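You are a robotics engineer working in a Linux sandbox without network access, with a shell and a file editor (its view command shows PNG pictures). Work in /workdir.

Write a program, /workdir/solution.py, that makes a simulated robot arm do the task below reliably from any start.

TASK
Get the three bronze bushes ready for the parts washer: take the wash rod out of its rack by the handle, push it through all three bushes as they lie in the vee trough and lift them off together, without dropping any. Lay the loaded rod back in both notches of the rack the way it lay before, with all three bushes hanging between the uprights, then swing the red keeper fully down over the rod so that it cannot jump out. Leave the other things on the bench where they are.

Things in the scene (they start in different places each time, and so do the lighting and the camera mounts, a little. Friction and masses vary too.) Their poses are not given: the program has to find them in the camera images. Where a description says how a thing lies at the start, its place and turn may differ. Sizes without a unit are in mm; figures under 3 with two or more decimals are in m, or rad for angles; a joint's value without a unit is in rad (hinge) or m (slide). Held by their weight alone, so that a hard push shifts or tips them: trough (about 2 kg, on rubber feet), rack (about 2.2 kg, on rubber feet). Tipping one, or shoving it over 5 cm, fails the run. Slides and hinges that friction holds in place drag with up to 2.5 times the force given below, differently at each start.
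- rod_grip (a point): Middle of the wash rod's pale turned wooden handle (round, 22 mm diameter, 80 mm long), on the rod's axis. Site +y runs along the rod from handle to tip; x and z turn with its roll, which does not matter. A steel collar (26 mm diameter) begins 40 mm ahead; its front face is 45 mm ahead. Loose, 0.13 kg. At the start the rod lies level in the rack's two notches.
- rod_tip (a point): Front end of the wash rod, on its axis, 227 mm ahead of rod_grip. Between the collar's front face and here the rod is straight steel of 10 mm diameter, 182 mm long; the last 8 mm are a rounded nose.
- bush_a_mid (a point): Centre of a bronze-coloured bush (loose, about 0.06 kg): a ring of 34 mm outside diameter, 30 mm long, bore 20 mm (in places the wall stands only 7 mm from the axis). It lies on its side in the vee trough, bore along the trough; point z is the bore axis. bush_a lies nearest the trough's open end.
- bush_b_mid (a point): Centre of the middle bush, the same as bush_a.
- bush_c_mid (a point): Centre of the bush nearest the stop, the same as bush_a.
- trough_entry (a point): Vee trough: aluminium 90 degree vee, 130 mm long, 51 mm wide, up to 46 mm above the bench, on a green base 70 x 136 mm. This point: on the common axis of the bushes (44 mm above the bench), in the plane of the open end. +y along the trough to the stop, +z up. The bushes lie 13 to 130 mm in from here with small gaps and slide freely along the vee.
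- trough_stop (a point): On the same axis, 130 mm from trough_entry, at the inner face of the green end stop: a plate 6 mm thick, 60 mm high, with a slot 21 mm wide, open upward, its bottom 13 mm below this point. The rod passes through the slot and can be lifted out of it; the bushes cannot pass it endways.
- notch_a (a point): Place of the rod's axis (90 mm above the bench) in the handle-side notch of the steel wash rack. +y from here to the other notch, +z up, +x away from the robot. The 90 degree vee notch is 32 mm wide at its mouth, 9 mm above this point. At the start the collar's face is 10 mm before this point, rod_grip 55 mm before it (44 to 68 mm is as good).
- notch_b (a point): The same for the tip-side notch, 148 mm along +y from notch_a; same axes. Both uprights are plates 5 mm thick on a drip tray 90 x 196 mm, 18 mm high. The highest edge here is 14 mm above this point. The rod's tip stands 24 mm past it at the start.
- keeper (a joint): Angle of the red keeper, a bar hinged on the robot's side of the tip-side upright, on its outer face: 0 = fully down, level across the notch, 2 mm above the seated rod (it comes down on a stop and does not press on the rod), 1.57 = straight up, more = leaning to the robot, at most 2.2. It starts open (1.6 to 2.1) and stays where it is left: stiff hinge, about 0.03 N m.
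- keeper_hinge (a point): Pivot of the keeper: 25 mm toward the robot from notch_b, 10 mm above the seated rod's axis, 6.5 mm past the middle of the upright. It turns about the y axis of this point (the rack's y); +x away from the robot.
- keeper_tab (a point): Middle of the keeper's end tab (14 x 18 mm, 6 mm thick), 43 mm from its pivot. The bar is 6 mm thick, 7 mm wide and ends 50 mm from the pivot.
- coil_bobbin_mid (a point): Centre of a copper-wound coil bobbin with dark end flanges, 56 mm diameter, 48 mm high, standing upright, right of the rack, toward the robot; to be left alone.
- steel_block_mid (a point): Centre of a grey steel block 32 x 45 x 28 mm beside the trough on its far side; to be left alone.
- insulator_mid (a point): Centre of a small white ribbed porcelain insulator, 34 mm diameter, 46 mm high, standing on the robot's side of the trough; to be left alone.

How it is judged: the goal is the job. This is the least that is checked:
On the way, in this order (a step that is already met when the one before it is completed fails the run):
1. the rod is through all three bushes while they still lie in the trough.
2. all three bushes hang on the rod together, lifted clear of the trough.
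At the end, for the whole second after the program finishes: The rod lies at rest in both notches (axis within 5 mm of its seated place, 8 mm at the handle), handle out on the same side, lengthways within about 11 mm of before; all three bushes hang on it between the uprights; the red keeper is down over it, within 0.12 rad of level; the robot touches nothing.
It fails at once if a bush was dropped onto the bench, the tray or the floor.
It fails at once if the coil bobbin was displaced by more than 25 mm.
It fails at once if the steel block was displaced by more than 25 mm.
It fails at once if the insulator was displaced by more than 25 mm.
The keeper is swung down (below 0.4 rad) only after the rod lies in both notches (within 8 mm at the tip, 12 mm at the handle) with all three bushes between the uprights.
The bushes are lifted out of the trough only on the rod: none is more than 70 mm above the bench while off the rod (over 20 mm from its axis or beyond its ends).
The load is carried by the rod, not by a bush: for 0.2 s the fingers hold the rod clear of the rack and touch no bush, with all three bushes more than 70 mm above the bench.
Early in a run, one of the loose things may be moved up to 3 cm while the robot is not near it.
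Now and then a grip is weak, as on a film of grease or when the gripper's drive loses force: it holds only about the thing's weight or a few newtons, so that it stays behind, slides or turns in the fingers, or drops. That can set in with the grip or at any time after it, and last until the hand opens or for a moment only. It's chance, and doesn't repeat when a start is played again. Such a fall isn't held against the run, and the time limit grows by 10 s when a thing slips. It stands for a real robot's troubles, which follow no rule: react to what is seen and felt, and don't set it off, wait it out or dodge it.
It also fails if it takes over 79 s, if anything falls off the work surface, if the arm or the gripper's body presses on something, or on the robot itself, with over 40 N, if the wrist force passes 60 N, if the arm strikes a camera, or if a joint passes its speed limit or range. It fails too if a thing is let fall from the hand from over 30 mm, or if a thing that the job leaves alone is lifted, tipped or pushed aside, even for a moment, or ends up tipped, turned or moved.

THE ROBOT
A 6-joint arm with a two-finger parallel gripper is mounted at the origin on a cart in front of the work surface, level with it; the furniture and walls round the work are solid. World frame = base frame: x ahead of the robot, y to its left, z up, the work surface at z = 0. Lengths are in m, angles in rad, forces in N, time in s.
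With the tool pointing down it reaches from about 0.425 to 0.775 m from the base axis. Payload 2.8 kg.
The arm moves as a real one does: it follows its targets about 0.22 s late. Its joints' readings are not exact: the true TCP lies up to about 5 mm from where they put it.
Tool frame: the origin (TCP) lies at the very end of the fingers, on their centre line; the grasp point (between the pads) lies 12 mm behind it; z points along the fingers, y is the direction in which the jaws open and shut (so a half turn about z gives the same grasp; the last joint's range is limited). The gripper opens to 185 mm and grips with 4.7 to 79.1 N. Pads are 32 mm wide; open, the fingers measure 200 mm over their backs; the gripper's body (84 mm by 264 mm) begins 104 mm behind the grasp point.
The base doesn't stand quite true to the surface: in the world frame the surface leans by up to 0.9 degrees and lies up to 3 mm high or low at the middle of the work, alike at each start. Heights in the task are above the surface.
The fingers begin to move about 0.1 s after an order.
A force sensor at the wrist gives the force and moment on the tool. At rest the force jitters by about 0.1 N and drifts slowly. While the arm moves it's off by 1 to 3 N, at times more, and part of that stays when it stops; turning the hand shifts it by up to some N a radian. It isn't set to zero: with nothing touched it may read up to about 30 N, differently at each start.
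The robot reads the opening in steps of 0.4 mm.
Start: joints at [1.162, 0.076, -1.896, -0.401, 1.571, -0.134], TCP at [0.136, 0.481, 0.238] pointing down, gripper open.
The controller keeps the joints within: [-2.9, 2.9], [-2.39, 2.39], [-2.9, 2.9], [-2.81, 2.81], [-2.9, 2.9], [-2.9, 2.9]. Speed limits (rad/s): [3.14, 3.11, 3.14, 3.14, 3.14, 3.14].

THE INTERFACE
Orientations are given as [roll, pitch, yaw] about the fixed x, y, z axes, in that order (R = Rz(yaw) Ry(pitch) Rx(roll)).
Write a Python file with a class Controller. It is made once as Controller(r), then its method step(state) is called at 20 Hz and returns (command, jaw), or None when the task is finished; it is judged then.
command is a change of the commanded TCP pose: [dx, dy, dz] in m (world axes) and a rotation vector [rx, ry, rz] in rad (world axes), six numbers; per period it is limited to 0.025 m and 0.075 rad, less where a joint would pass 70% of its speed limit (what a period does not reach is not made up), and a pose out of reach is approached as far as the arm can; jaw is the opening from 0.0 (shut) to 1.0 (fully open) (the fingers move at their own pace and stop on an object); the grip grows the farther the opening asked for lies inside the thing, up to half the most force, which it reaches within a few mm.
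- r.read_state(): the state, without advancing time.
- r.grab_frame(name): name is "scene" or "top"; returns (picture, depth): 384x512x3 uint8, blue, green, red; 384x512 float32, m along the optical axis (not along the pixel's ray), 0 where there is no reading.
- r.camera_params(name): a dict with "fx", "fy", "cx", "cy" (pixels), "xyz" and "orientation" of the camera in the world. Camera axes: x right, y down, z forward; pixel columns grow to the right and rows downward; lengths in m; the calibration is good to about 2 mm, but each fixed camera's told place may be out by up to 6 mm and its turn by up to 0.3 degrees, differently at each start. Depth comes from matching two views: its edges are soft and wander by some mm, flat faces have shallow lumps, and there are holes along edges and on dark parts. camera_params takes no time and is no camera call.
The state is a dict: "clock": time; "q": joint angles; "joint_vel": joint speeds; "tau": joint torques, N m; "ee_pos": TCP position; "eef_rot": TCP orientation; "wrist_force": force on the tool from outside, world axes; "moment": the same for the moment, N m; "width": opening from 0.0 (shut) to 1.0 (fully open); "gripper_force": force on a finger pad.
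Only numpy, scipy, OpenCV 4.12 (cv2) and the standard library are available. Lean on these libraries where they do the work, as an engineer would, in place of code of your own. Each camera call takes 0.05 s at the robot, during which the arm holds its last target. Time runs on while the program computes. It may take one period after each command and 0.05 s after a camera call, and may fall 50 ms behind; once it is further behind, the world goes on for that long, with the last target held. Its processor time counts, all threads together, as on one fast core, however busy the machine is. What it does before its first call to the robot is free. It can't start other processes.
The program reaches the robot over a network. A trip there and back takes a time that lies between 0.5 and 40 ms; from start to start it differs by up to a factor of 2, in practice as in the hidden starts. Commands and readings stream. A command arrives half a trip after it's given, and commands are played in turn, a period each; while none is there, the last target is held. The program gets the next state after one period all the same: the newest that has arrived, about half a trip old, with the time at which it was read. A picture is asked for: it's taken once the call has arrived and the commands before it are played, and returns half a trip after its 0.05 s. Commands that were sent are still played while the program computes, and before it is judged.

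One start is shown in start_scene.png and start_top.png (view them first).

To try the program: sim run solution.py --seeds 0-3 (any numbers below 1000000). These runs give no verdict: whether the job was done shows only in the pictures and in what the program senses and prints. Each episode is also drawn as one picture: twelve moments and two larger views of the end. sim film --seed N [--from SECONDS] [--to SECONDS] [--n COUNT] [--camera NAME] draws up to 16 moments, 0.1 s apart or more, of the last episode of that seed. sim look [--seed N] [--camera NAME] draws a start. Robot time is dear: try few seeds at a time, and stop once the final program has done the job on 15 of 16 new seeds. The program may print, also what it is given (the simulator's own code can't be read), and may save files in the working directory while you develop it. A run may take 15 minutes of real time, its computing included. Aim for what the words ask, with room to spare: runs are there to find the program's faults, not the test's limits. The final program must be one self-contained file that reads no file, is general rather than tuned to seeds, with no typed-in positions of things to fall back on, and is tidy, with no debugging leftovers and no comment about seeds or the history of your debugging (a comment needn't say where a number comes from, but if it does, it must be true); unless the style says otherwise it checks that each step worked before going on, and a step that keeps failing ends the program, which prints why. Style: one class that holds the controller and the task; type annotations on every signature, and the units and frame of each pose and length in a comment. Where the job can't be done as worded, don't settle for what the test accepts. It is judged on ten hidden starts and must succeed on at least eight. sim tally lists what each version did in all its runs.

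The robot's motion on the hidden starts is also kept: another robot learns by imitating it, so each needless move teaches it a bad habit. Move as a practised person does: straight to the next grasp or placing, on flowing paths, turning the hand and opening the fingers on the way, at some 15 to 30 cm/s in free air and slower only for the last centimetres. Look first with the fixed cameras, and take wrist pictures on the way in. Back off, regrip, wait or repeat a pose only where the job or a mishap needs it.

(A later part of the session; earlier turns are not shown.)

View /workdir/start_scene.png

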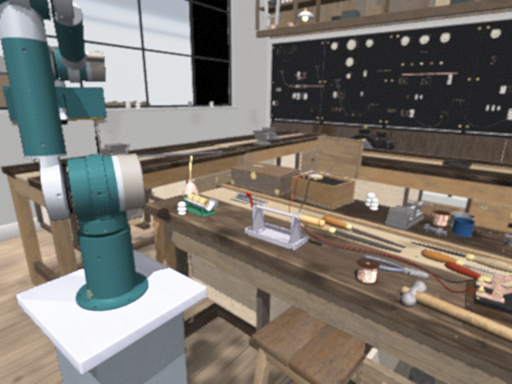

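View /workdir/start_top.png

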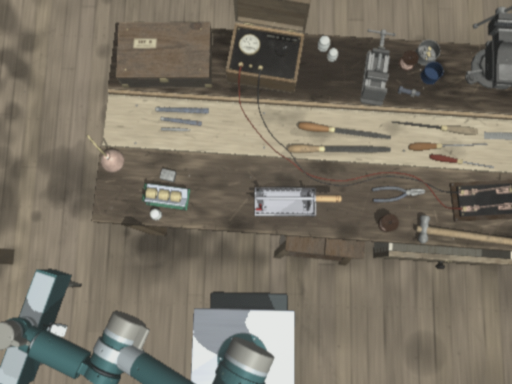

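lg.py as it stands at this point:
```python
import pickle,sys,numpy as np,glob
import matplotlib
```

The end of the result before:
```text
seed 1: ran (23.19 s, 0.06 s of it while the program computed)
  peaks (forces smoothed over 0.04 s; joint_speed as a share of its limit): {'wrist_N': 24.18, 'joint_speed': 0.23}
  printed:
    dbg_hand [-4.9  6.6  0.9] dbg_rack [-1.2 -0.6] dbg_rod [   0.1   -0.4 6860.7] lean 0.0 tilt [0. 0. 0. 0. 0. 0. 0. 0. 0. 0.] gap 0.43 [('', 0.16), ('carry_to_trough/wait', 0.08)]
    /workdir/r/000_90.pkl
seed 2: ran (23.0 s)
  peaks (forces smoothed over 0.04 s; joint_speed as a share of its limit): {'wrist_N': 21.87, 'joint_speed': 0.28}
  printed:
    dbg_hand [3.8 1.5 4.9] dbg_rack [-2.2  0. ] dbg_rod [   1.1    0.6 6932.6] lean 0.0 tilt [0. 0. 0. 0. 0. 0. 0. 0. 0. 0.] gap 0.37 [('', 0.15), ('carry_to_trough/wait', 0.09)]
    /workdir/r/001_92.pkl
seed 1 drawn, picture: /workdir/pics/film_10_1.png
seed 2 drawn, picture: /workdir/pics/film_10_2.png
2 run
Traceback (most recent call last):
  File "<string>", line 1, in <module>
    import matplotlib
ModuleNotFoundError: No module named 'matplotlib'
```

```bash
cd /workdir; cat > lg.py <<'E'
import pickle,sys,numpy as np,glob
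np.set_printoptions(precision=1,suppress=True,linewidth=200,floatmode='fixed',sign=' ')
D=pickle.load(open(glob.glob('r/%03d_*'%int(sys.argv[1]))[0],'rb'));a,b,k=(float(x) for x in sys.argv[2:5]);L=[l for l in D['L'] if a<=l['clock']<=b]
f0=L[0]['wrist_force']
for l in L[::int(k)]:
    print('%5.2f %-28s'%(l['clock'],l['ph'][:28]),l['ee_pos']*1e3,(l['sent'][:3,3]-l['ee_pos'])*1e3,'F',l['wrist_force']-f0,'M',(l['moment']-l['m0'])*100,'w %.1f g %.0f'%(l['width']*185,l['gripper_force']))
E
python3 lg.py 0 4.5 24 4
```

View /workdir/pics/film_10_1.png

```text
 4.52 approach/move                [ 534.8 -340.8  161.1] [  2.3 -11.9 -25.2] F [ 0.0  0.0  0.0] M [-13.4   1.9  -6.2] w 56.0 g 0
 4.72 approach/move                [ 539.3 -351.4  143.3] [ -1.5  -3.6 -30.0] F [ 0.6 -0.2  0.1] M [-11.6  -3.7  -5.9] w 56.0 g 0
 4.92 approach/move                [ 540.0 -354.5  120.3] [ -2.2  -1.4 -26.7] F [-0.2  0.4 -1.1] M [-8.1 -0.1 -7.0] w 56.0 g 0
 5.12 approach/move                [ 539.3 -355.5   99.3] [ -1.5  -0.7 -18.8] F [ 0.1  0.3 -0.6] M [-6.7  0.0 -6.8] w 56.0 g 0
 5.32 grip/wait                    [ 538.0 -355.4   84.4] [-0.2 -0.7 -4.4] F [-0.2  0.4 -0.8] M [-6.4  0.8 -6.5] w 56.0 g 0
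 5.52 grip/set_opening             [ 538.3 -355.9   81.9] [-0.5 -0.3 -1.9] F [ 0.0  0.1 -0.3] M [-7.0  0.4 -6.0] w 50.6 g 0
 5.87 grip/set_opening             [ 538.1 -355.8   81.1] [-0.3 -0.4 -1.0] F [ 0.0  0.3 -0.4] M [-0.7  0.1  1.4] w 30.5 g 0
 6.07 grip/set_opening             [ 537.9 -355.8   80.8] [-0.1 -0.4 -0.8] F [-1.1  0.2  0.0] M [  3.9  24.0  12.3] w 21.5 g 39
 6.27 carry_to_trough/move         [ 537.9 -355.8   80.8] [-0.1 -0.4  9.5] F [-1.3  0.2  0.0] M [  3.5  23.3  12.4] w 21.5 g 39
 6.47 carry_to_trough/move         [ 535.5 -353.8   84.6] [ 2.3 -2.3 25.6] F [-0.1  0.7 -3.6] M [-7.7  1.7  0.1] w 21.5 g 39
 6.67 carry_to_trough/move         [ 537.2 -355.1  106.3] [  9.4  22.2  21.2] F [-0.6 -0.8 -1.4] M [-18.9   0.8   0.2] w 21.5 g 39
 6.87 carry_to_trough/move         [ 545.9 -338.3  126.2] [ 14.3  52.1   4.5] F [-0.0 -0.1 -2.1] M [-19.8   6.2   0.5] w 21.5 g 39
 7.07 carry_to_trough/move         [ 559.9 -295.0  132.8] [11.1 61.5 -1.1] F [ 0.4 -0.4 -1.6] M [-13.4  -1.9   0.7] w 21.5 g 39
 7.27 carry_to_trough/move         [ 570.3 -243.0  133.4] [10.5 64.0 -1.7] F [ 0.3 -0.5 -2.1] M [-12.5  -2.2   0.5] w 21.5 g 39
 7.47 carry_to_trough/move         [ 580.5 -189.1  133.7] [ 9.1 64.1 -5.8] F [ 0.9  0.1 -0.9] M [-11.2  -2.3   1.2] w 21.5 g 39
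 7.67 carry_to_trough/move         [ 589.7 -135.1  130.7] [  7.2  61.1 -13.7] F [ 0.3 -0.3 -2.3] M [-10.2  -3.3   0.7] w 21.5 g 39
 7.87 carry_to_trough/move         [598.2 -84.0 124.9] [  3.5  53.8 -26.5] F [ 0.2  1.4 -1.6] M [-7.7 -3.7  0.3] w 21.5 g 39
 8.07 carry_to_trough/move         [603.4 -39.0 107.6] [  0.8  42.5 -32.3] F [-0.2  2.7 -1.6] M [-5.6 -3.2  1.4] w 21.5 g 39
 8.27 carry_to_trough/move         [606.3  -3.1  85.5] [ -0.2  31.4 -32.0] F [ 0.2  1.6 -2.0] M [-6.4 -2.9  1.7] w 21.5 g 39
 8.47 carry_to_trough/move         [ 608.3   23.4   63.4] [ -1.4  15.9 -28.5] F [ 0.7  1.9 -2.0] M [-4.0 -2.2  1.7] w 21.5 g 39
 8.67 carry_to_trough/wait         [ 607.4   36.8   41.7] [-0.6  2.7 -9.4] F [ 0.2  2.0 -2.9] M [-5.6 -2.9  1.5] w 21.5 g 39
 8.87 carry_to_trough/wait         [ 607.3   39.2   34.8] [-0.4  0.3 -2.4] F [ 0.4  1.4 -1.7] M [-9.6 -4.3  1.5] w 21.5 g 39
 9.22 thread/move                  [ 607.2   40.2   33.5] [-1.8  6.4 -0.9] F [ 0.8  1.0 -1.6] M [-13.4  -3.8   1.1] w 21.5 g 39
 9.42 thread/move                  [ 605.5   46.0   32.7] [-2.0  9.4  0.3] F [ 0.6  1.4 -2.1] M [-11.8  -3.1   1.2] w 21.5 g 39
 9.62 thread/move                  [ 603.3   54.6   31.6] [-1.4  9.7  1.4] F [ 0.5  1.5 -1.6] M [-9.8 -3.8  1.1] w 21.5 g 39
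 9.82 thread/move                  [ 601.9   63.3   32.5] [-1.7  9.8  0.4] F [ 0.9  1.3 -1.6] M [-11.2  -4.5   1.5] w 21.5 g 39
10.02 thread/move                  [ 600.6   72.1   33.4] [-2.1  9.9 -0.5] F [ 0.7  1.6 -2.0] M [-11.0  -3.8   0.6] w 21.5 g 39
10.22 thread/move                  [ 599.0   80.9   33.6] [-2.1  9.9 -0.7] F [ 1.0  0.9 -1.9] M [-11.2  -4.0   0.4] w 21.5 g 39
10.42 thread/move                  [ 597.4   89.8   33.6] [-2.2  9.9 -0.8] F [ 0.7  1.4 -2.1] M [-10.1  -4.1   1.2] w 21.5 g 39
10.62 thread/move                  [ 595.8   98.6   33.6] [-2.2  9.9 -0.8] F [ 1.2  1.3 -2.2] M [-10.6  -3.1   0.8] w 21.5 g 39
10.82 thread/move                  [ 594.1  107.5   33.5] [-2.2  9.9 -0.8] F [ 0.5  1.8 -2.0] M [-9.3 -3.3  0.0] w 21.5 g 39
11.02 thread/move                  [ 592.4  116.3   33.5] [-2.1  9.9 -0.9] F [ 0.7  1.4 -1.8] M [-11.2  -3.7   1.6] w 21.5 g 39
11.22 thread/move                  [ 590.6  125.1   33.5] [-2.0  9.9 -0.9] F [ 0.6  1.4 -1.7] M [-11.2  -3.0   1.2] w 21.5 g 39
11.42 thread/move                  [ 588.7  134.0   33.5] [-1.7 10.0 -0.9] F [ 0.9  1.3 -2.2] M [-9.9 -2.8  1.1] w 21.5 g 39
11.62 thread/move                  [ 586.6  142.7   33.5] [-1.3 10.0 -1.0] F [ 0.1  1.2 -2.1] M [-11.6  -3.0   1.4] w 21.5 g 39
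11.82 thread/move                  [ 586.2  151.8   34.8] [-2.6 10.2 -2.3] F [ 0.8  1.3 -1.6] M [-10.7  -4.4   1.1] w 21.5 g 39
12.02 thread/move                  [ 584.4  161.1   34.2] [-3.2 13.6 -1.7] F [ 1.4  0.7 -2.1] M [-12.3  -2.7   0.6] w 21.5 g 39
12.22 thread/move                  [ 581.9  173.1   33.5] [-3.3 15.3 -1.0] F [ 0.9  1.5 -1.5] M [-10.6  -3.5   1.0] w 21.5 g 39
12.42 thread/move                  [ 579.3  186.6   33.3] [-3.3 15.5 -0.9] F [ 0.4  1.1 -1.3] M [-10.0  -3.2   0.8] w 21.5 g 39
12.62 thread/move                  [ 576.7  200.3   33.2] [-3.3 15.6 -0.9] F [ 0.9  1.4 -1.5] M [-10.6  -2.4   1.3] w 21.5 g 39
12.82 carry_to_rack/move           [ 574.2  213.8   33.1] [-1.7  7.5 -0.1] F [ 1.0  1.7 -1.9] M [-6.7 -2.8  0.8] w 21.5 g 39
13.02 carry_to_rack/move           [ 572.1  220.3   32.8] [  0.3   1.0  13.9] F [ 0.7  1.1 -2.1] M [-6.9 -5.7  1.7] w 21.5 g 39
13.22 carry_to_rack/move           [ 571.3  220.8   42.8] [ 1.2 -1.8 23.7] F [ 1.2  1.1 -3.7] M [-28.5  -6.0   1.4] w 21.5 g 39
13.42 carry_to_rack/move           [ 572.2  220.0   63.8] [  0.5 -27.4  19.6] F [ 0.2  2.7 -3.9] M [-10.7  -4.3  -0.7] w 21.5 g 39
13.62 carry_to_rack/move           [ 575.8  198.7   84.1] [ -2.8 -40.7  12.7] F [ 0.6  1.6 -3.2] M [-22.6  -9.8   0.5] w 21.5 g 39
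13.82 carry_to_rack/move           [ 574.2  163.9   95.8] [ -1.0 -43.6  12.9] F [ 1.3  0.6 -4.5] M [-30.4  -5.1   0.6] w 21.5 g 39
14.02 carry_to_rack/move           [ 574.3  126.5  107.8] [ -1.6 -46.3  10.0] F [ 0.7  0.8 -4.0] M [-29.6  -5.9   0.3] w 21.5 g 39
14.22 carry_to_rack/move           [ 574.0   86.9  117.4] [ -2.4 -48.5   6.6] F [ 0.4  0.8 -3.2] M [-28.9  -5.5   1.2] w 21.5 g 39
14.42 carry_to_rack/move           [ 572.9   45.5  124.2] [ -3.0 -49.8   3.9] F [ 0.2  1.1 -4.2] M [-30.5  -3.9  -0.2] w 21.5 g 39
14.62 carry_to_rack/move           [ 571.2    3.0  128.8] [ -3.4 -50.6   1.8] F [ 0.4  1.4 -3.7] M [-30.3  -3.7   0.6] w 21.5 g 39
14.82 carry_to_rack/move           [568.3 -40.0 130.9] [ -2.8 -51.2   0.8] F [ 0.6  0.7 -3.6] M [-30.1  -6.1   0.0] w 21.5 g 39
15.02 carry_to_rack/move           [563.3 -82.8 131.0] [ -0.5 -52.1   0.8] F [ 0.1  0.2 -3.9] M [-31.0  -2.3   0.0] w 21.5 g 39
15.22 carry_to_rack/move           [ 561.4 -126.5  133.7] [ -1.5 -52.0  -2.0] F [-0.2  0.7 -4.4] M [-31.2  -3.0   0.6] w 21.5 g 39
15.42 carry_to_rack/move           [ 558.3 -169.8  133.6] [ -1.7 -51.6  -2.0] F [ 0.8  0.1 -3.0] M [-30.3  -2.0   0.4] w 21.5 g 39
15.62 carry_to_rack/move           [ 555.1 -212.7  133.5] [ -2.3 -50.5  -2.2] F [-0.2  0.4 -3.9] M [-31.7  -2.3   0.8] w 21.5 g 39
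15.82 carry_to_rack/move           [ 551.3 -254.5  133.2] [ -3.5 -48.2  -2.5] F [-0.1  0.5 -4.6] M [-32.5  -2.0   0.3] w 21.5 g 39
16.02 carry_to_rack/move           [ 547.2 -294.6  132.7] [ -6.1 -42.5  -5.0] F [ 0.1  0.1 -3.5] M [-33.8  -2.6   0.1] w 21.5 g 39
16.22 carry_to_rack/move           [ 542.4 -330.1  129.0] [ -5.0 -25.5 -17.1] F [-0.5 -0.4 -3.3] M [-38.3  -2.1  -0.7] w 21.5 g 39
16.42 carry_to_rack/move           [ 537.8 -350.2  114.6] [ -0.4  -5.4 -19.8] F [-0.6 -0.3 -4.2] M [-39.0   6.4   0.8] w 21.5 g 39
16.62 carry_to_rack/move           [ 539.2 -355.1  100.2] [ -1.7  -0.5 -15.7] F [ 0.4  0.3 -3.8] M [-32.1   0.3   0.1] w 21.5 g 39
16.82 seat_rod/wait                [ 538.1 -354.7   87.7] [-0.7 -0.8 -6.7] F [-0.2  0.5 -4.2] M [-32.7   0.1   0.3] w 21.5 g 39
17.02 seat_rod/wait                [ 537.8 -355.0   82.9] [-0.4 -0.6 -1.9] F [-0.7  0.3 -2.9] M [-10.6  15.9  13.3] w 21.5 g 39
17.22 seat_rod/set_opening         [ 537.8 -355.2   82.4] [-0.4 -0.4 -1.3] F [-1.1  0.7 -2.4] M [-1.1 21.6 18.2] w 21.5 g 40
17.42 seat_rod/wait                [ 538.1 -355.3   82.4] [-0.6 -0.3 -1.4] F [-0.0  0.5 -0.8] M [-0.2 -0.8  1.3] w 32.7 g 0
17.62 close_keeper/move            [ 538.1 -355.3   82.4] [-0.8 -0.1  5.4] F [ 0.0  0.4 -0.7] M [-0.5  0.1  0.0] w 44.9 g 0
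17.82 close_keeper/move            [ 535.3 -353.0   83.5] [-3.4  5.1 32.5] F [ 0.2  0.3 -2.5] M [-1.5 -2.1  0.3] w 44.5 g 0
18.02 close_keeper/move            [ 532.0 -350.1  111.8] [-22.1  33.2  25.9] F [ 0.8 -0.9  0.1] M [-13.3  -8.5   0.7] w 39.8 g 0
18.22 close_keeper/move            [ 514.6 -325.5  136.6] [-27.4  55.5   6.9] F [ 0.5 -0.6  0.9] M [-8.0 -2.5  0.4] w 27.3 g 0
18.42 close_keeper/move            [ 492.8 -281.0  144.1] [-15.6  65.1  -5.5] F [-0.4 -0.5 -0.0] M [-4.3  4.1  0.8] w 12.6 g 0
18.62 close_keeper/move            [ 480.9 -228.7  141.6] [-5.0 58.8 -6.7] F [-0.3  0.7 -0.6] M [ 1.8  3.0  1.2] w 1.8 g 0
18.82 close_keeper/move            [ 477.4 -182.0  137.6] [ 1.5 37.2 -4.3] F [-0.4  0.5 -0.7] M [ 6.5  0.9  0.5] w 0.4 g 0
19.02 close_keeper/move            [ 479.5 -152.9  135.3] [ 11.5  10.0   0.4] F [-0.3  1.1 -1.0] M [ 7.5 -0.2 -0.0] w 0.4 g 0
19.22 close_keeper/move            [ 488.6 -144.0  137.2] [ 20.2   0.4   4.8] F [-1.0  0.3 -0.7] M [-5.1 24.5 -0.3] w 0.4 g 0
19.42 close_keeper/move            [ 506.2 -143.9  142.3] [20.4 -0.4 -0.7] F [-0.9  0.2 -1.1] M [-2.4 19.1 -0.1] w 0.4 g 0
19.62 close_keeper/move            [ 523.7 -144.3  142.8] [ 18.3  -0.6 -10.2] F [-1.5  0.2 -0.5] M [-2.1 26.1 -0.3] w 0.4 g 0
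19.82 close_keeper/move            [ 538.3 -144.1  134.0] [ 14.0  -1.2 -15.6] F [ 0.2 -0.2  0.3] M [-9.9  1.8  0.6] w 0.4 g 0
20.02 close_keeper/move            [ 549.2 -144.5  120.9] [ 5.5 -0.9 -9.7] F [-0.9  0.0 -0.7] M [-8.8 19.8 -0.8] w 0.4 g 0
20.22 close_keeper/move            [ 553.5 -144.7  112.8] [ 1.5 -0.8 -4.6] F [-0.9  0.7 -0.2] M [ 1.9 15.9 -0.1] w 0.4 g 0
20.42 close_keeper/move            [ 555.7 -145.2  110.5] [-0.3 -0.3 -5.3] F [-0.4  0.8 -0.4] M [ 3.7 14.5 -0.4] w 0.4 g 0
20.62 close_keeper/move            [ 557.2 -145.7  108.3] [-1.5  0.2 -6.0] F [-0.7  0.1 -0.1] M [ 4.4 12.7 -0.2] w 0.4 g 0
20.82 close_keeper/move            [ 557.4 -145.6  105.0] [-1.3  0.1 -5.7] F [ 0.6 -0.2  0.2] M [ -7.6 -25.4   0.9] w 0.4 g 1
21.02 close_keeper/move            [ 558.0 -145.8  103.9] [-0.4  0.1  7.4] F [-11.9   4.3  20.6] M [ 75.3 302.2 -15.5] w 0.4 g 11
21.22 close_keeper/move            [ 555.1 -144.7  106.5] [ 2.5 -1.0 34.7] F [-0.6  0.3 -2.4] M [ 1.8  2.7 -0.2] w 0.4 g 0
21.42 close_keeper/move            [ 555.7 -144.9  131.7] [ 1.9 -0.8 37.5] F [ 0.1  0.6 -0.5] M [-0.2 -0.8 -0.1] w 0.4 g 0
21.62 close_keeper/wait            [ 557.2 -145.5  160.2] [ 0.3 -0.2 14.4] F [-0.5  0.0  0.1] M [-0.6 -0.2  0.1] w 0.4 g 0
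21.82 close_keeper/wait            [ 557.2 -145.4  171.1] [ 0.4 -0.3  3.4] F [ 0.2  0.5  0.0] M [-1.4 -0.5 -0.2] w 0.4 g 0
```

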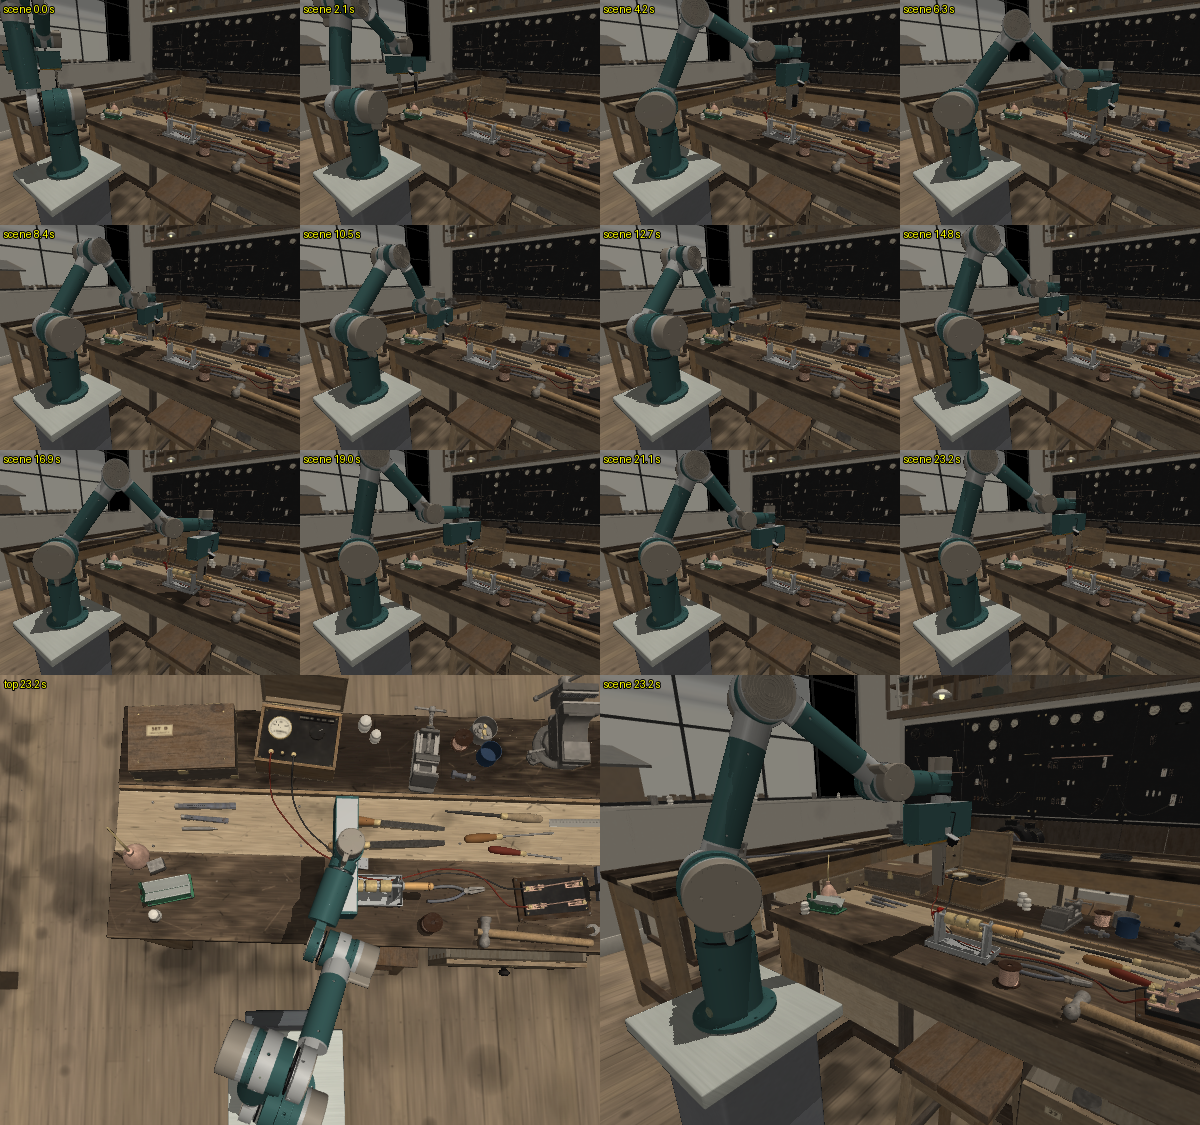

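```bash
cd /workdir; sim run dev.py --seeds 0; sim run dev.py --seeds 39;  sim run dev.py --seeds 22
```

```text
seed 0: ran (20.95 s, 0.06 s of it while the program computed)
  peaks (forces smoothed over 0.04 s; joint_speed as a share of its limit): {'wrist_N': 24.85, 'joint_speed': 0.27}
  printed:
    dbg_hand [ 4.  -1.8 -1.9] dbg_rack [-2.1 -0.2] dbg_rod [   1.3    0.8 7632.7] lean 40.0 tilt [6.  4.5 3.  3.  0.  0.  0.  0.  0.  0. ] gap 0.22 [('', 0.15), ('carry_to_trough/wait', 0.09)]
    /workdir/r/002_62.pkl
seed 0 drawn, picture: /workdir/pics/film_11_0.png
1 run
seed 39: ran (21.68 s, 0.06 s of it while the program computed)
  peaks (forces smoothed over 0.04 s; joint_speed as a share of its limit): {'wrist_N': 21.81, 'joint_speed': 0.2}
  printed:
    dbg_hand [ 1.7 -3.2 -0. ] dbg_rack [-2.9 -0.4] dbg_rod [   0.9    0.4 7525.4] lean 40.0 tilt [22.5 22.5 22.5 21.  19.5 15.  15.   6.   1.5  0. ] gap 0.165 [('', 0.15), ('carry_to_trough/wait', 0.08)]
    /workdir/r/003_82.pkl
seed 39 drawn, picture: /workdir/pics/film_12_39.png
1 run
seed 22: ran (21.56 s, 0.05 s of it while the program computed)
  peaks (forces smoothed over 0.04 s; joint_speed as a share of its limit): {'wrist_N': 23.93, 'joint_speed': 0.22}
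  printed:
    dbg_hand [-1.  -2.4  0.5] dbg_rack [-2.1 -0.3] dbg_rod [   0.5    0.  6818. ] lean 40.0 tilt [16.5 16.5 16.5 15.  13.5 10.5 10.5  3.   0.   0. ] gap 0.171 [('', 0.18), ('carry_to_trough/wait', 0.08)]
    /workdir/r/004_1.pkl
seed 22 drawn, picture: /workdir/pics/film_13_22.png
1 run
```

```bash
cd /workdir; python3 lg.py 3 6 17 3; sim film --seed 39 --from 8 --to 14 --n 12
```

View /workdir/pics/film_12_39.png

```text
 6.03 carry_to_trough/move         [ 504.4 -203.6  110.0] [ 11.8  18.9  17.3] F [ 0.0  0.0  0.0] M [-19.4   6.8   0.5] w 21.5 g 40
 6.18 carry_to_trough/move         [ 511.3 -194.4  123.0] [  9.7  42.7   5.3] F [ 1.2 -0.6  1.0] M [-25.4   1.5  -0.5] w 21.5 g 40
 6.33 carry_to_trough/move         [ 519.6 -168.9  128.5] [ 0.3 52.0 -6.8] F [ 1.9 -0.4  1.1] M [-20.5  -8.8  -1.3] w 21.5 g 40
 6.48 carry_to_trough/move         [ 521.9 -135.9  126.4] [ -5.4  39.2 -12.8] F [ 0.8  2.1  0.5] M [-3.2 -2.7  0.5] w 21.5 g 40
 6.63 carry_to_trough/move         [ 519.4 -109.7  119.2] [-4.6 20.2 -9.2] F [ 0.9  1.7 -0.0] M [-1.4 -0.2 -1.0] w 21.5 g 40
 6.78 carry_to_trough/wait         [516.5 -95.2 114.1] [-1.7  6.1 -4.4] F [ 0.6  2.3 -0.4] M [-3.1  2.9 -0.5] w 21.5 g 40
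 6.93 carry_to_trough/wait         [515.8 -90.6 112.9] [-1.1  1.6 -3.1] F [ 0.8  1.6 -0.4] M [-8.3  1.0 -1.2] w 21.5 g 40
 7.22 thread/move                  [515.2 -89.1 111.2] [ 1.5  1.2 -1.3] F [ 0.8  1.3 -0.5] M [-12.8   1.3  -0.9] w 21.5 g 40
 7.37 thread/move                  [515.6 -88.2 110.6] [ 7.9  4.5  0.1] F [ 0.7  1.1 -0.1] M [-13.0   2.0  -0.4] w 21.5 g 40
 7.52 thread/move                  [517.8 -84.8 108.9] [ 16.0   7.6   2.5] F [-0.4  0.7 -0.7] M [-7.7  7.0 -1.2] w 21.5 g 40
 7.67 thread/move                  [527.8 -79.6 110.5] [ 16.3   8.7   1.2] F [ 0.8  1.4 -0.1] M [ 1.9 -0.2 -1.5] w 21.5 g 40
 7.82 thread/move                  [537.8 -73.2 111.0] [ 16.2   8.5   0.5] F [ 0.3  1.5 -0.5] M [15.1  2.5 -2.3] w 21.5 g 40
 7.97 thread/move                  [547.8 -66.9 110.9] [15.6  7.9 -1.0] F [ 0.8  1.2 -0.5] M [24.7  4.9 -4.3] w 21.5 g 40
 8.12 thread/move                  [557.5 -60.9 110.0] [12.5  6.0 -5.6] F [ 0.3  1.3 -0.1] M [34.0  6.2 -5.9] w 21.5 g 40
 8.27 thread/move                  [565.7 -55.8 106.5] [  4.5   2.5 -12.7] F [ 0.8  2.1 -0.3] M [44.5  6.0 -4.9] w 21.5 g 40
 8.42 thread/move                  [569.8 -53.5  99.2] [ 0.9  6.3 -7.6] F [ 0.8  1.2 -1.0] M [44.3  9.7 -7.2] w 21.5 g 40
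 8.57 thread/move                  [571.2 -49.8  94.5] [-0.1  9.2 -2.9] F [ 1.0  1.4 -1.0] M [43.2  9.3 -7.2] w 21.5 g 40
 8.72 thread/move                  [571.4 -43.6  93.3] [ 0.2  9.8 -1.8] F [ 0.5  1.3 -0.8] M [44.8 11.4 -6.8] w 21.5 g 40
 8.87 thread/move                  [571.4 -36.8  92.7] [ 0.7  9.8 -1.2] F [ 0.2  1.5 -0.6] M [45.6 14.0 -6.8] w 21.5 g 40
 9.02 thread/move                  [572.0 -30.1  92.5] [ 0.5  9.7 -1.1] F [ 0.4  1.4 -0.6] M [44.4 11.1 -7.0] w 21.5 g 40
 9.17 thread/move                  [572.5 -23.3  92.3] [ 0.5  9.7 -1.0] F [-0.2  1.4 -0.7] M [43.3 16.4 -6.2] w 21.5 g 40
 9.32 thread/move                  [572.9 -16.6  92.2] [-0.7  9.0 -2.2] F [ 0.2  1.1 -0.5] M [44.5 14.7 -5.2] w 21.5 g 40
 9.47 thread/move                  [572.8 -11.0  91.6] [-1.9  8.5 -3.8] F [ 0.5  1.0 -0.8] M [38.5 12.3 -6.1] w 21.5 g 40
 9.62 thread/move                  [571.6  -5.3  89.7] [-0.9  9.4 -2.6] F [ 0.5  1.5 -0.9] M [40.2 12.0 -5.8] w 21.5 g 40
 9.77 thread/move                  [ 571.0    0.9   88.4] [-1.3  8.9 -3.0] F [ 0.8  1.5 -0.6] M [39.0 11.1 -6.8] w 21.5 g 40
 9.92 thread/move                  [ 570.4    7.2   87.1] [-2.7  6.6 -4.3] F [ 0.8  1.6 -0.9] M [36.9 12.1 -5.8] w 21.5 g 40
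10.07 thread/move                  [ 569.3   11.9   85.1] [-3.8  4.7 -5.3] F [ 0.3  1.3 -0.8] M [32.5 15.4 -3.2] w 21.5 g 40
10.22 thread/move                  [ 568.9   15.6   83.7] [-5.8  3.7 -6.8] F [ 0.3  1.1 -0.8] M [ 29.4  19.7   0.1] w 21.5 g 40
10.37 thread/move                  [ 566.1   19.2   80.5] [-5.2  3.5 -6.4] F [ 0.3  0.6 -0.4] M [26.7 15.7 -1.6] w 21.5 g 40
10.52 thread/move                  [ 562.2   22.8   76.2] [-2.8  4.9 -4.5] F [ 0.4  1.0 -0.8] M [26.3 11.4 -3.6] w 21.5 g 40
10.67 thread/move                  [ 559.9   25.8   73.3] [-0.7  8.3 -2.3] F [ 0.6  1.6 -0.9] M [22.5 11.5 -3.1] w 21.5 g 40
10.82 thread/move                  [ 559.2   30.0   71.9] [ 0.4 10.9 -1.0] F [ 0.4  0.9 -0.8] M [17.5 12.6 -1.0] w 21.5 g 40
10.97 thread/move                  [ 558.2   37.0   70.8] [ 0.7  9.9 -1.3] F [ 0.3  1.1 -1.1] M [18.7 14.8 -1.3] w 21.5 g 40
11.12 thread/move                  [ 558.3   44.0   70.1] [-2.1  6.7 -4.1] F [ 0.4  1.5 -1.1] M [16.9 11.9 -0.5] w 21.5 g 40
11.27 thread/move                  [ 557.8   49.1   68.4] [-5.1  4.7 -6.9] F [ 0.2  1.6 -0.8] M [ 15.0  14.4   0.8] w 21.5 g 40
11.42 thread/move                  [ 556.0   53.9   65.5] [-7.3  2.4 -8.9] F [ 0.7  1.0 -1.1] M [  5.0  11.2   2.0] w 21.5 g 40
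11.57 thread/move                  [ 551.2   57.5   60.1] [-6.6  1.1 -8.5] F [ 0.5  1.4 -0.7] M [11.4  7.6 -1.4] w 21.5 g 40
11.72 thread/move                  [ 547.0   59.0   55.0] [-6.4  2.3 -8.4] F [ 1.2  1.4 -0.1] M [ 7.4  9.5  0.1] w 21.5 g 40
11.87 thread/move                  [ 542.9   60.7   49.9] [-6.3  3.7 -8.3] F [ 0.6  1.3 -0.3] M [ 1.0  9.6  0.1] w 21.5 g 40
12.02 thread/move                  [ 538.9   63.3   44.9] [-6.1  4.9 -8.1] F [ 0.5  1.3 -0.7] M [-3.1  7.0  0.5] w 21.5 g 40
12.17 thread/move                  [ 535.1   66.8   40.1] [-4.7  8.6 -6.8] F [ 0.8  1.1 -0.3] M [-4.2  2.4 -1.0] w 21.5 g 40
12.32 thread/move                  [ 531.9   71.4   35.7] [-2.8 13.2 -4.8] F [ 0.5  1.4 -0.2] M [-6.8  3.9 -0.1] w 21.5 g 40
12.47 thread/move                  [ 530.8   78.6   33.3] [-2.5 15.7 -4.3] F [ 0.6  1.4 -0.4] M [-9.1 -0.0 -1.2] w 21.5 g 40
12.62 thread/move                  [ 529.0   88.6   30.7] [-0.0 15.9 -1.7] F [ 1.4  1.3 -0.3] M [-10.9  -1.5  -1.8] w 21.5 g 40
12.77 carry_to_rack/move           [ 526.5   99.0   28.4] [ 2.7  7.7  1.3] F [ 0.1  1.9 -1.2] M [-7.0  7.8 -0.9] w 21.5 g 40
12.92 carry_to_rack/move           [ 528.3  105.3   29.6] [ 0.8  1.5  9.6] F [ 1.4  1.6  0.6] M [-5.9 -4.8 -2.3] w 21.5 g 40
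13.07 carry_to_rack/move           [ 527.5  106.6   32.9] [  1.7   0.1  20.2] F [ 0.7  1.3 -1.2] M [-11.1   2.1  -0.4] w 21.5 g 40
13.22 carry_to_rack/move           [ 528.3  106.9   45.8] [ 1.5 -4.4 27.5] F [ 0.2  1.4 -2.5] M [-32.9   5.7   1.4] w 21.5 g 40
13.37 carry_to_rack/move           [ 528.8  106.4   63.2] [  3.6 -19.0  32.7] F [ 1.2  2.0 -3.3] M [-25.7   0.8  -3.4] w 21.5 g 40
13.52 carry_to_rack/move           [ 530.7   97.4   84.3] [  3.7 -33.9  29.8] F [ 0.6  2.0 -2.4] M [-25.0   6.6   1.0] w 21.5 g 40
13.67 carry_to_rack/move           [ 533.9   78.5  104.9] [ -0.2 -45.8  17.7] F [ 0.1  2.4 -1.7] M [-25.8  -1.8  -2.1] w 21.5 g 40
13.82 carry_to_rack/move           [ 534.6   51.5  117.9] [ -2.7 -51.1   8.6] F [ 0.0  1.2 -1.7] M [-30.9   2.2   0.5] w 21.5 g 40
13.97 carry_to_rack/move           [ 533.9   20.6  125.0] [ -4.5 -52.9   3.2] F [ 1.1  2.1 -2.4] M [-32.4   2.4  -1.5] w 21.5 g 40
14.12 carry_to_rack/move           [533.2 -12.0 129.2] [ -6.5 -53.2  -0.9] F [ 0.8  2.2 -1.4] M [-33.4   2.4  -1.8] w 21.5 g 40
14.27 carry_to_rack/move           [531.2 -44.8 130.6] [ -7.5 -53.1  -2.4] F [ 1.6  0.6 -1.5] M [-33.8   2.3  -0.9] w 21.5 g 40
14.42 carry_to_rack/move           [526.9 -77.2 130.3] [ -6.8 -52.8  -2.2] F [ 1.8  1.4 -3.0] M [-34.6   5.7  -1.4] w 21.5 g 40
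14.57 carry_to_rack/move           [ 523.8 -109.7  131.9] [ -8.1 -51.3  -4.2] F [ 0.8  1.4 -2.0] M [-35.3   4.5  -0.8] w 21.5 g 40
14.72 carry_to_rack/move           [ 520.0 -141.2  131.8] [-11.5 -47.2  -5.7] F [ 1.6  1.1 -2.7] M [-35.6   2.3  -1.8] w 21.5 g 40
14.87 carry_to_rack/move           [ 513.9 -170.2  130.3] [-10.7 -33.3 -16.8] F [ 1.6  0.3 -1.0] M [-42.7  -0.3  -0.6] w 21.5 g 40
15.02 carry_to_rack/move           [ 510.2 -192.8  124.7] [ -7.1 -11.2 -26.3] F [ 1.6 -0.2 -0.5] M [-51.4  -1.3  -2.3] w 21.5 g 40
15.17 carry_to_rack/move           [ 506.4 -200.8  109.1] [ -3.4  -3.2 -21.1] F [ 1.1  1.1 -2.7] M [-40.4   8.3  -0.5] w 21.5 g 40
15.32 carry_to_rack/move           [ 505.2 -202.5   96.3] [ -2.2  -1.5 -15.4] F [ 1.0  1.4 -2.0] M [-36.3   2.5  -1.3] w 21.5 g 40
15.47 carry_to_rack/move           [ 504.1 -202.9   86.5] [-1.1 -1.1 -8.8] F [ 0.9  1.2 -2.5] M [-35.4   4.6  -0.7] w 21.5 g 40
15.62 seat_rod/wait                [ 503.5 -203.2   80.7] [-0.4 -0.8 -3.0] F [ 0.8  1.4 -2.4] M [-34.9   2.5  -0.4] w 21.5 g 40
15.77 seat_rod/wait                [ 503.5 -203.5   79.3] [-0.4 -0.5 -1.6] F [ 0.6  1.2 -2.3] M [-35.2   3.4   0.1] w 21.5 g 40
15.92 seat_rod/set_opening         [ 503.5 -203.6   79.0] [-0.4 -0.4 -1.3] F [ 0.6  1.6 -1.7] M [-31.6   5.1   1.5] w 21.5 g 40
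16.07 seat_rod/set_opening         [ 503.8 -203.6   79.0] [-0.7 -0.4 -1.4] F [ 0.9  1.3  1.3] M [-0.9 -1.7 -0.3] w 28.3 g 0
16.22 close_keeper/move            [ 503.8 -203.6   79.0] [-0.7 -0.4 -0.1] F [ 0.7  1.5  1.1] M [-0.6  0.9 -0.6] w 43.1 g 0
16.37 close_keeper/move            [ 503.8 -203.6   79.0] [-1.1  0.2 10.6] F [ 0.8  1.5  1.0] M [ 0.2  0.4  0.1] w 44.9 g 0
16.52 close_keeper/move            [ 499.8 -201.4   81.1] [-1.8  5.3 31.6] F [ 1.1  1.6 -0.8] M [ 0.7  2.7  0.2] w 44.5 g 0
16.67 close_keeper/move            [ 497.3 -199.2   99.3] [-13.4  25.6  32.1] F [ 2.0 -0.2  0.4] M [-10.2  -3.0  -0.8] w 41.6 g 0
16.82 close_keeper/move            [ 492.3 -186.9  123.5] [-25.8  45.7  15.1] F [ 1.2  0.4  2.2] M [-11.4  -7.2  -0.3] w 33.4 g 0
16.97 close_keeper/move            [ 477.6 -159.6  136.0] [-22.7  57.7   3.3] F [ 1.3  1.5  1.9] M [-5.0  3.1 -0.5] w 22.6 g 0
picture: /workdir/pics/part_1_39.png
```

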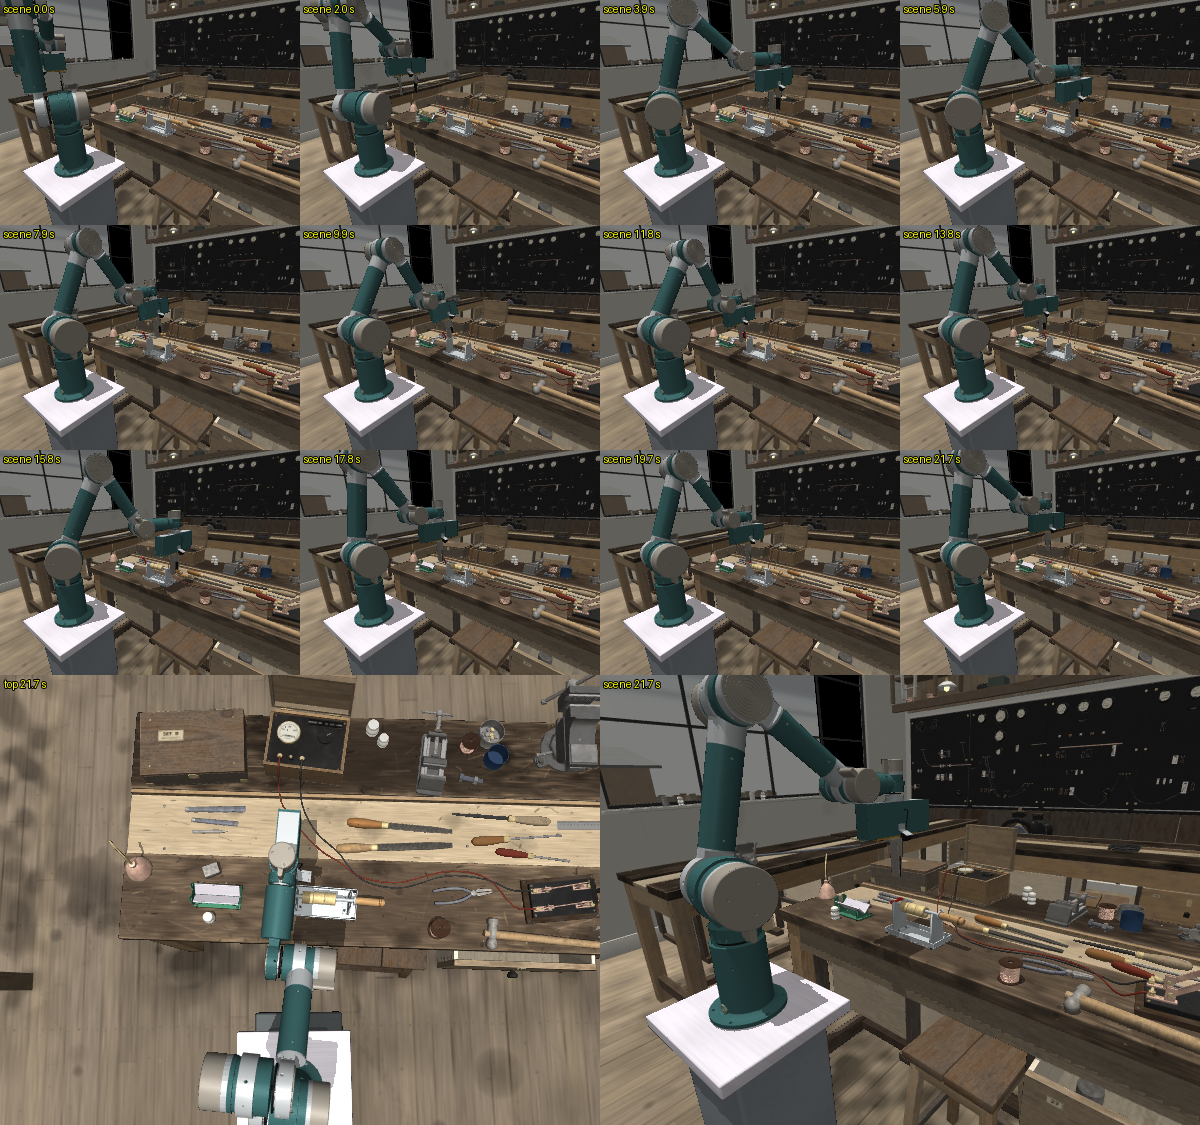

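```bash
cd /workdir; cat > a5.py <<'E'
import pickle,glob,numpy as np,cv2,solution as S
from scipy.spatial.transform import Rotation as Ro
np.set_printoptions(precision=3,suppress=True,linewidth=200)
rows=[]
for f in sorted(glob.glob('r/*')):
    D=pickle.load(open(f,'rb'));L=D['L']
    t=np.array([l['clock'] for l in L]);p=np.array([l['ee_pos'] for l in L]);R=Ro.from_euler('xyz',[l['eef_rot'] for l in L]).as_matrix();M=np.array([l['moment'] for l in L]);ph=np.array([l['ph'] for l in L])
    res=[]
    for lever in(0,.15):
      q=p-R[:,:,2]*lever
      v=np.diff(q,axis=0)/np.diff(t)[:,None];a=np.zeros_like(p);a[1:-1]=np.diff(v,axis=0)/((t[2:]-t[:-2])/2)[:,None]
      X=np.cross(R[:,:,2],-a-[0,0,9.81]);m=np.array([x.startswith(('carry_to_tr','thread')) for x in ph])&(t>t[[x.startswith('carry_to_tr') for x in ph]][0]+.5)
      m&=t<t[ph=='thread/move'][0]+1.4
      y=np.einsum('ni,ni->n',M,R[:,:,1]);x=np.einsum('ni,ni->n',X,R[:,:,1]);k=np.polyfit(x[m],y[m],1);r=(y-np.polyval(k,x))[m];res+=[k[0],y[m].std(),r.std(),abs(r).max(),abs(np.convolve(r,[.5,.5],'valid')).max()]
    print(np.array(res))
    v=[v for v in D['V'] if v['ph'].startswith('carry_to_tr')]
    c=object.__new__(S.Controller);sc=v[1];e=[v for v in D['V'] if v['name']=='scene'][1]
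    u,w=c._project(sc,D['trough'][:3,3]).astype(int)
    im=cv2.merge(sc['colour']);st=c._steel(sc)-c._steel(e)
    g=lambda a:cv2.resize(np.clip(a[w-40:w+20,u-35:u+65],0,255).astype('u1'),None,fx=6,fy=6,interpolation=cv2.INTER_CUBIC)
    rows.append(np.hstack([g(im*1.),g(cv2.merge([st*4+60]*3)),g(cv2.merge([c._steel(sc)*4+60]*3))]))
cv2.imwrite('t.png',np.vstack(rows[-5:]))
E
python3 a5.py
```

View /workdir/t.png

```text
[0.179 0.047 0.006 0.016 0.012 0.182 0.047 0.006 0.021 0.011]
[0.187 0.051 0.006 0.018 0.016 0.189 0.051 0.006 0.017 0.013]
[0.21  0.099 0.012 0.031 0.028 0.202 0.099 0.013 0.036 0.03 ]
[0.198 0.22  0.011 0.036 0.026 0.19  0.22  0.009 0.031 0.02 ]
[0.2   0.186 0.014 0.043 0.039 0.192 0.186 0.011 0.033 0.019]
```

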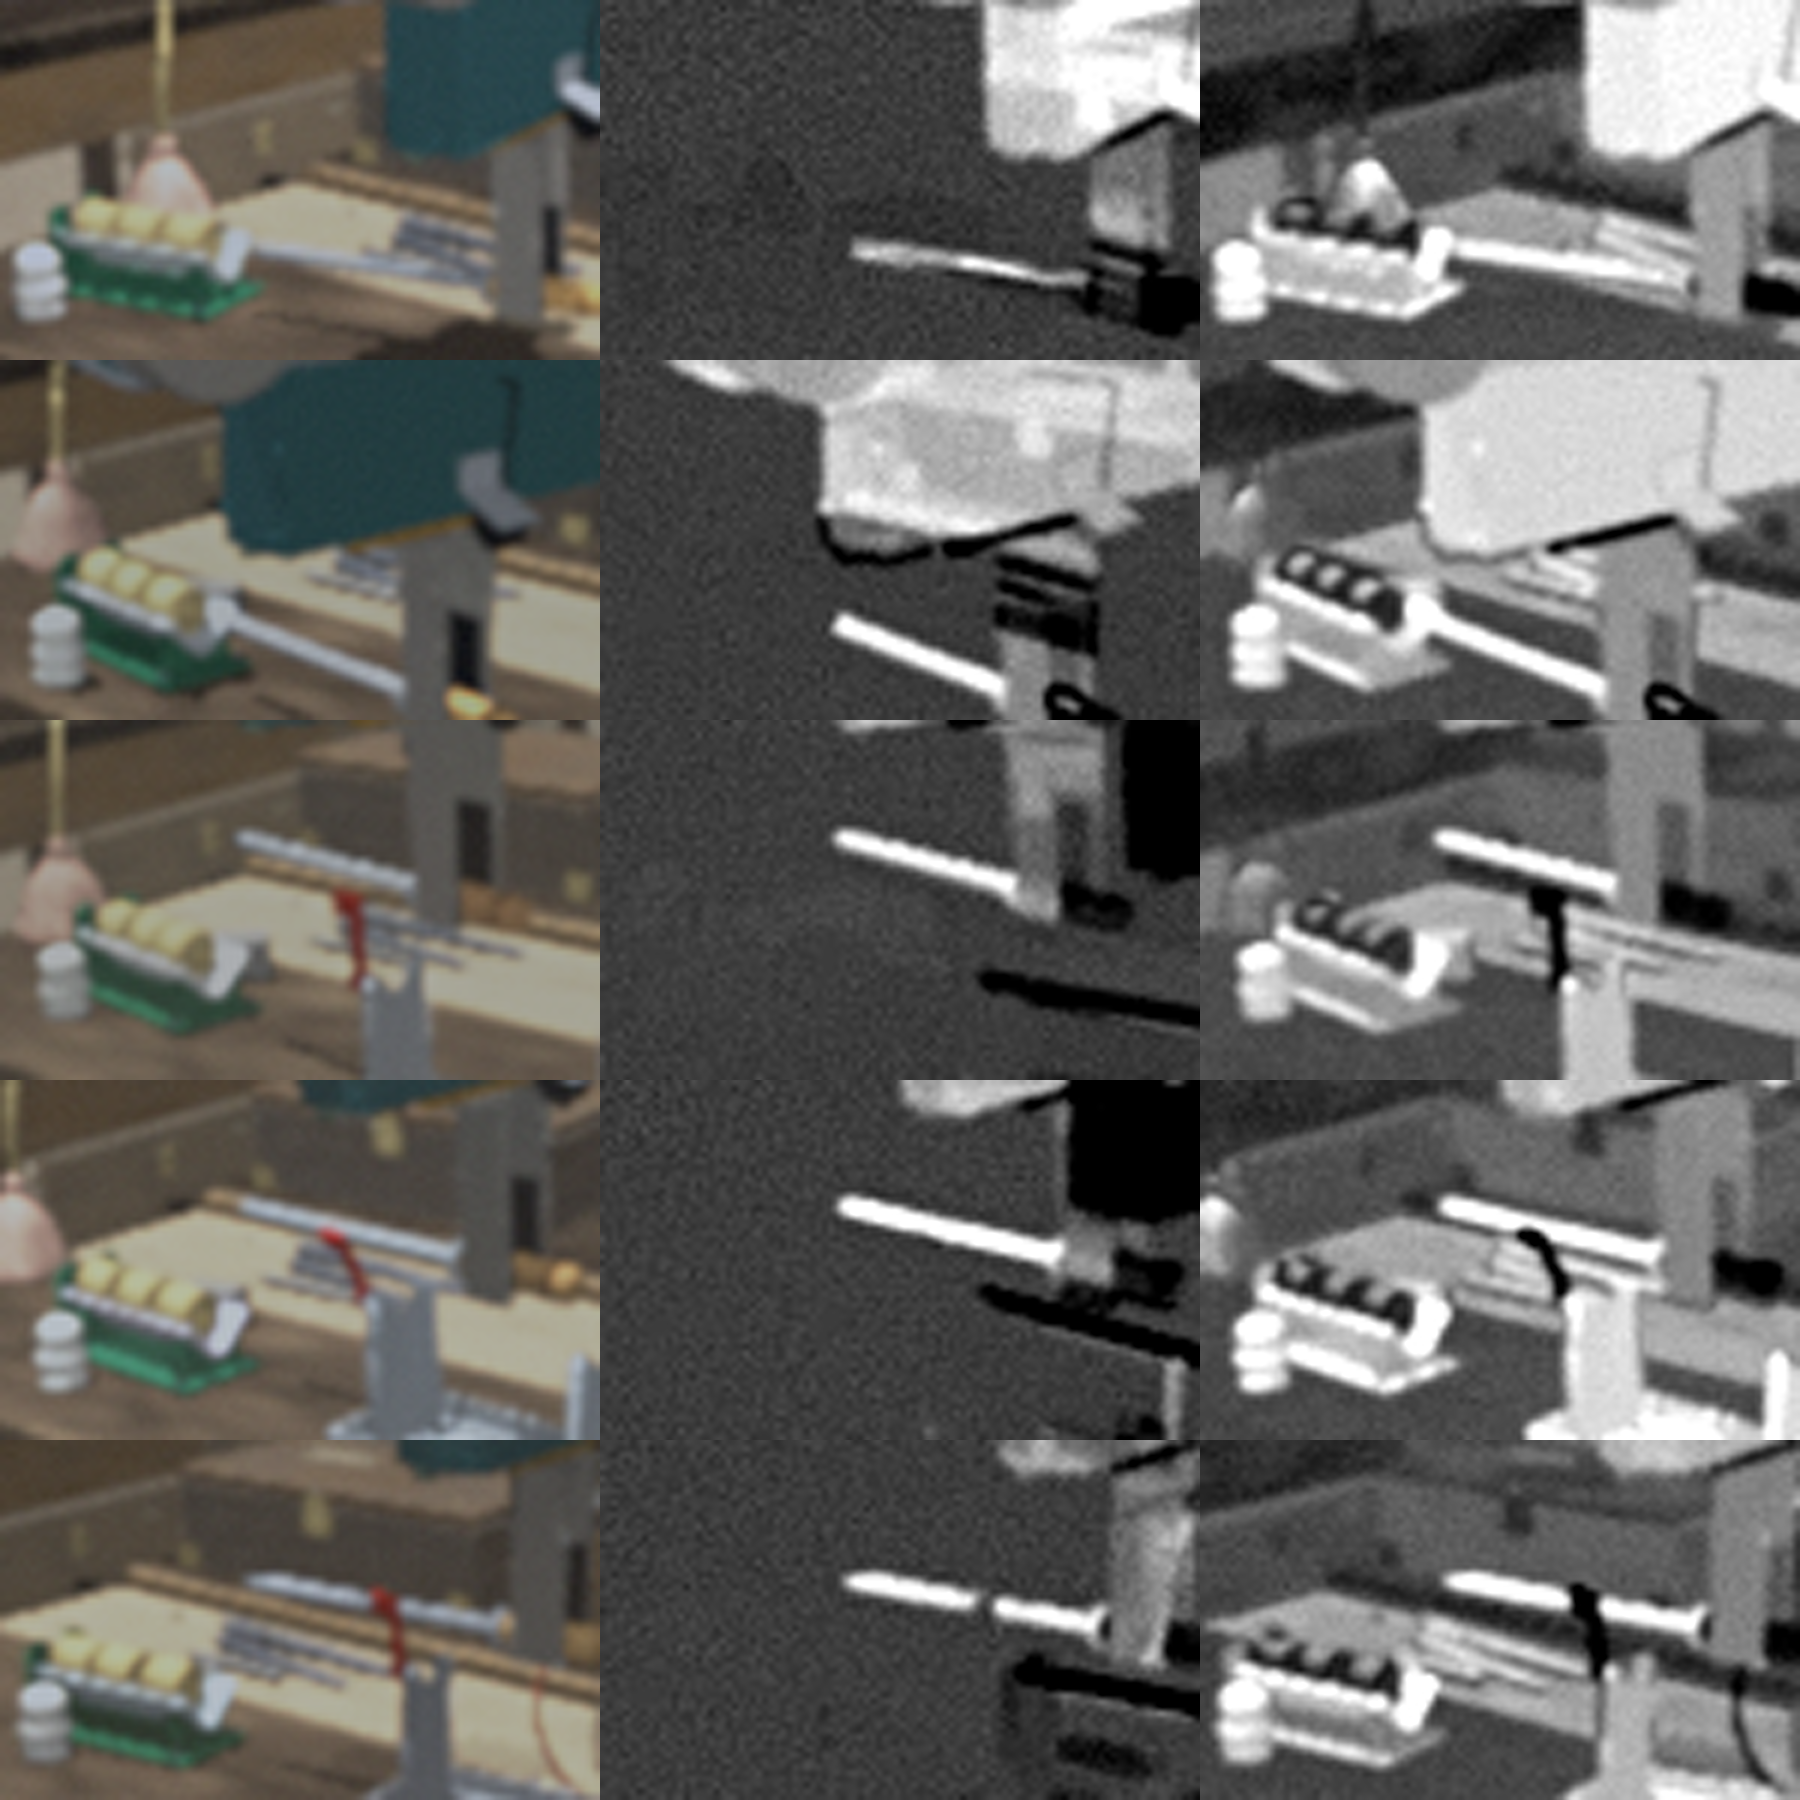

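```bash
cd /workdir; cat > a6.py <<'E'
import pickle,glob,numpy as np,cv2,solution as S
np.set_printoptions(precision=1,suppress=True,linewidth=200,sign=' ')
for f in sorted(glob.glob('r/*')):
    D=pickle.load(open(f,'rb'));c=object.__new__(S.Controller)
    sv=[v for v in D['V'] if v['name']=='scene']
    try:sc=[v for v in sv if 'trough' in v['ph'] or 'sight' in v['ph']][0]
    except:continue
    e=sv[1];st=c._steel(sc)-c._steel(e);rod=sc['tool']@D['hold'];T=D['trough'];K=D['rack']
    def m(ch,F,a,b,half,reach=.01,sw=.004):
        p,q,s=c._band(sc,ch,*c._place(F,[a,b]),F[:3,2],half,reach,sw);return np.array([c._local(F,p)[2]-a[2],c._local(F,q)[2]-b[2],s/1e3,-np.diff(c.dbg_band[0])[0]])*1e3
    B,G,R=sc['colour']
    print(f[2:5],'held',m(st,rod,[0,-.13,0],[0,-.01,0],.006),'rack',m(-st,K,[0,.02,0],[0,.13,0],.006),'wall',m(B,T,[-.025,.01,-.003],[-.025,.12,-.003],.006,.008,0)[1:],'green',m(G-.95*R,T,[-.025,.02,-.028],[-.025,.09,-.028],.017,.008,0)[1:],'bronze',m((R+G)/2-B,T,[0,.03,.005],[0,.12,.005],.014,.008,0)[1:])
E
python3 a6.py
```

```text
000 held [ 1.8 -2.2  4.7  1.2] rack [ 0.4  1.4  7.8  1. ] wall [ 1.7  5.7  2.7] green [-1.9  4.5  3. ] bronze [ 1.8  4.   0.6]
001 held [-8.6 -9.1  7.  -2. ] rack [-8.1 -8.6  8.3 -0.7] wall [-7.8  9.5  0.5] green [-10.7   3.7   0.5] bronze [-7.6  3.7 -4.4]
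002 held [ 4.4  3.4  6.8 -0.4] rack [ 5.1  4.1  3.6  1.3] wall [ 3.9  8.4 -0.2] green [-0.2  3.9  0.7] bronze [ 4.5  3.5 -3.9]
003 held [ 5.6  5.1  9.9  0. ] rack [ 6.9  6.4  6.7  0.7] wall [  7.5  10.5   2. ] green [ 3.9  6.   1.5] bronze [ 5.9  4.2 -1.3]
004 held [-6.3 -6.8  6.4 -0.1] rack [-5.  -4.   9.3  1.8] wall [-5.   8.9  3.1] green [-8.8  4.3  1.7] bronze [-4.6  3.8  0.9]
```

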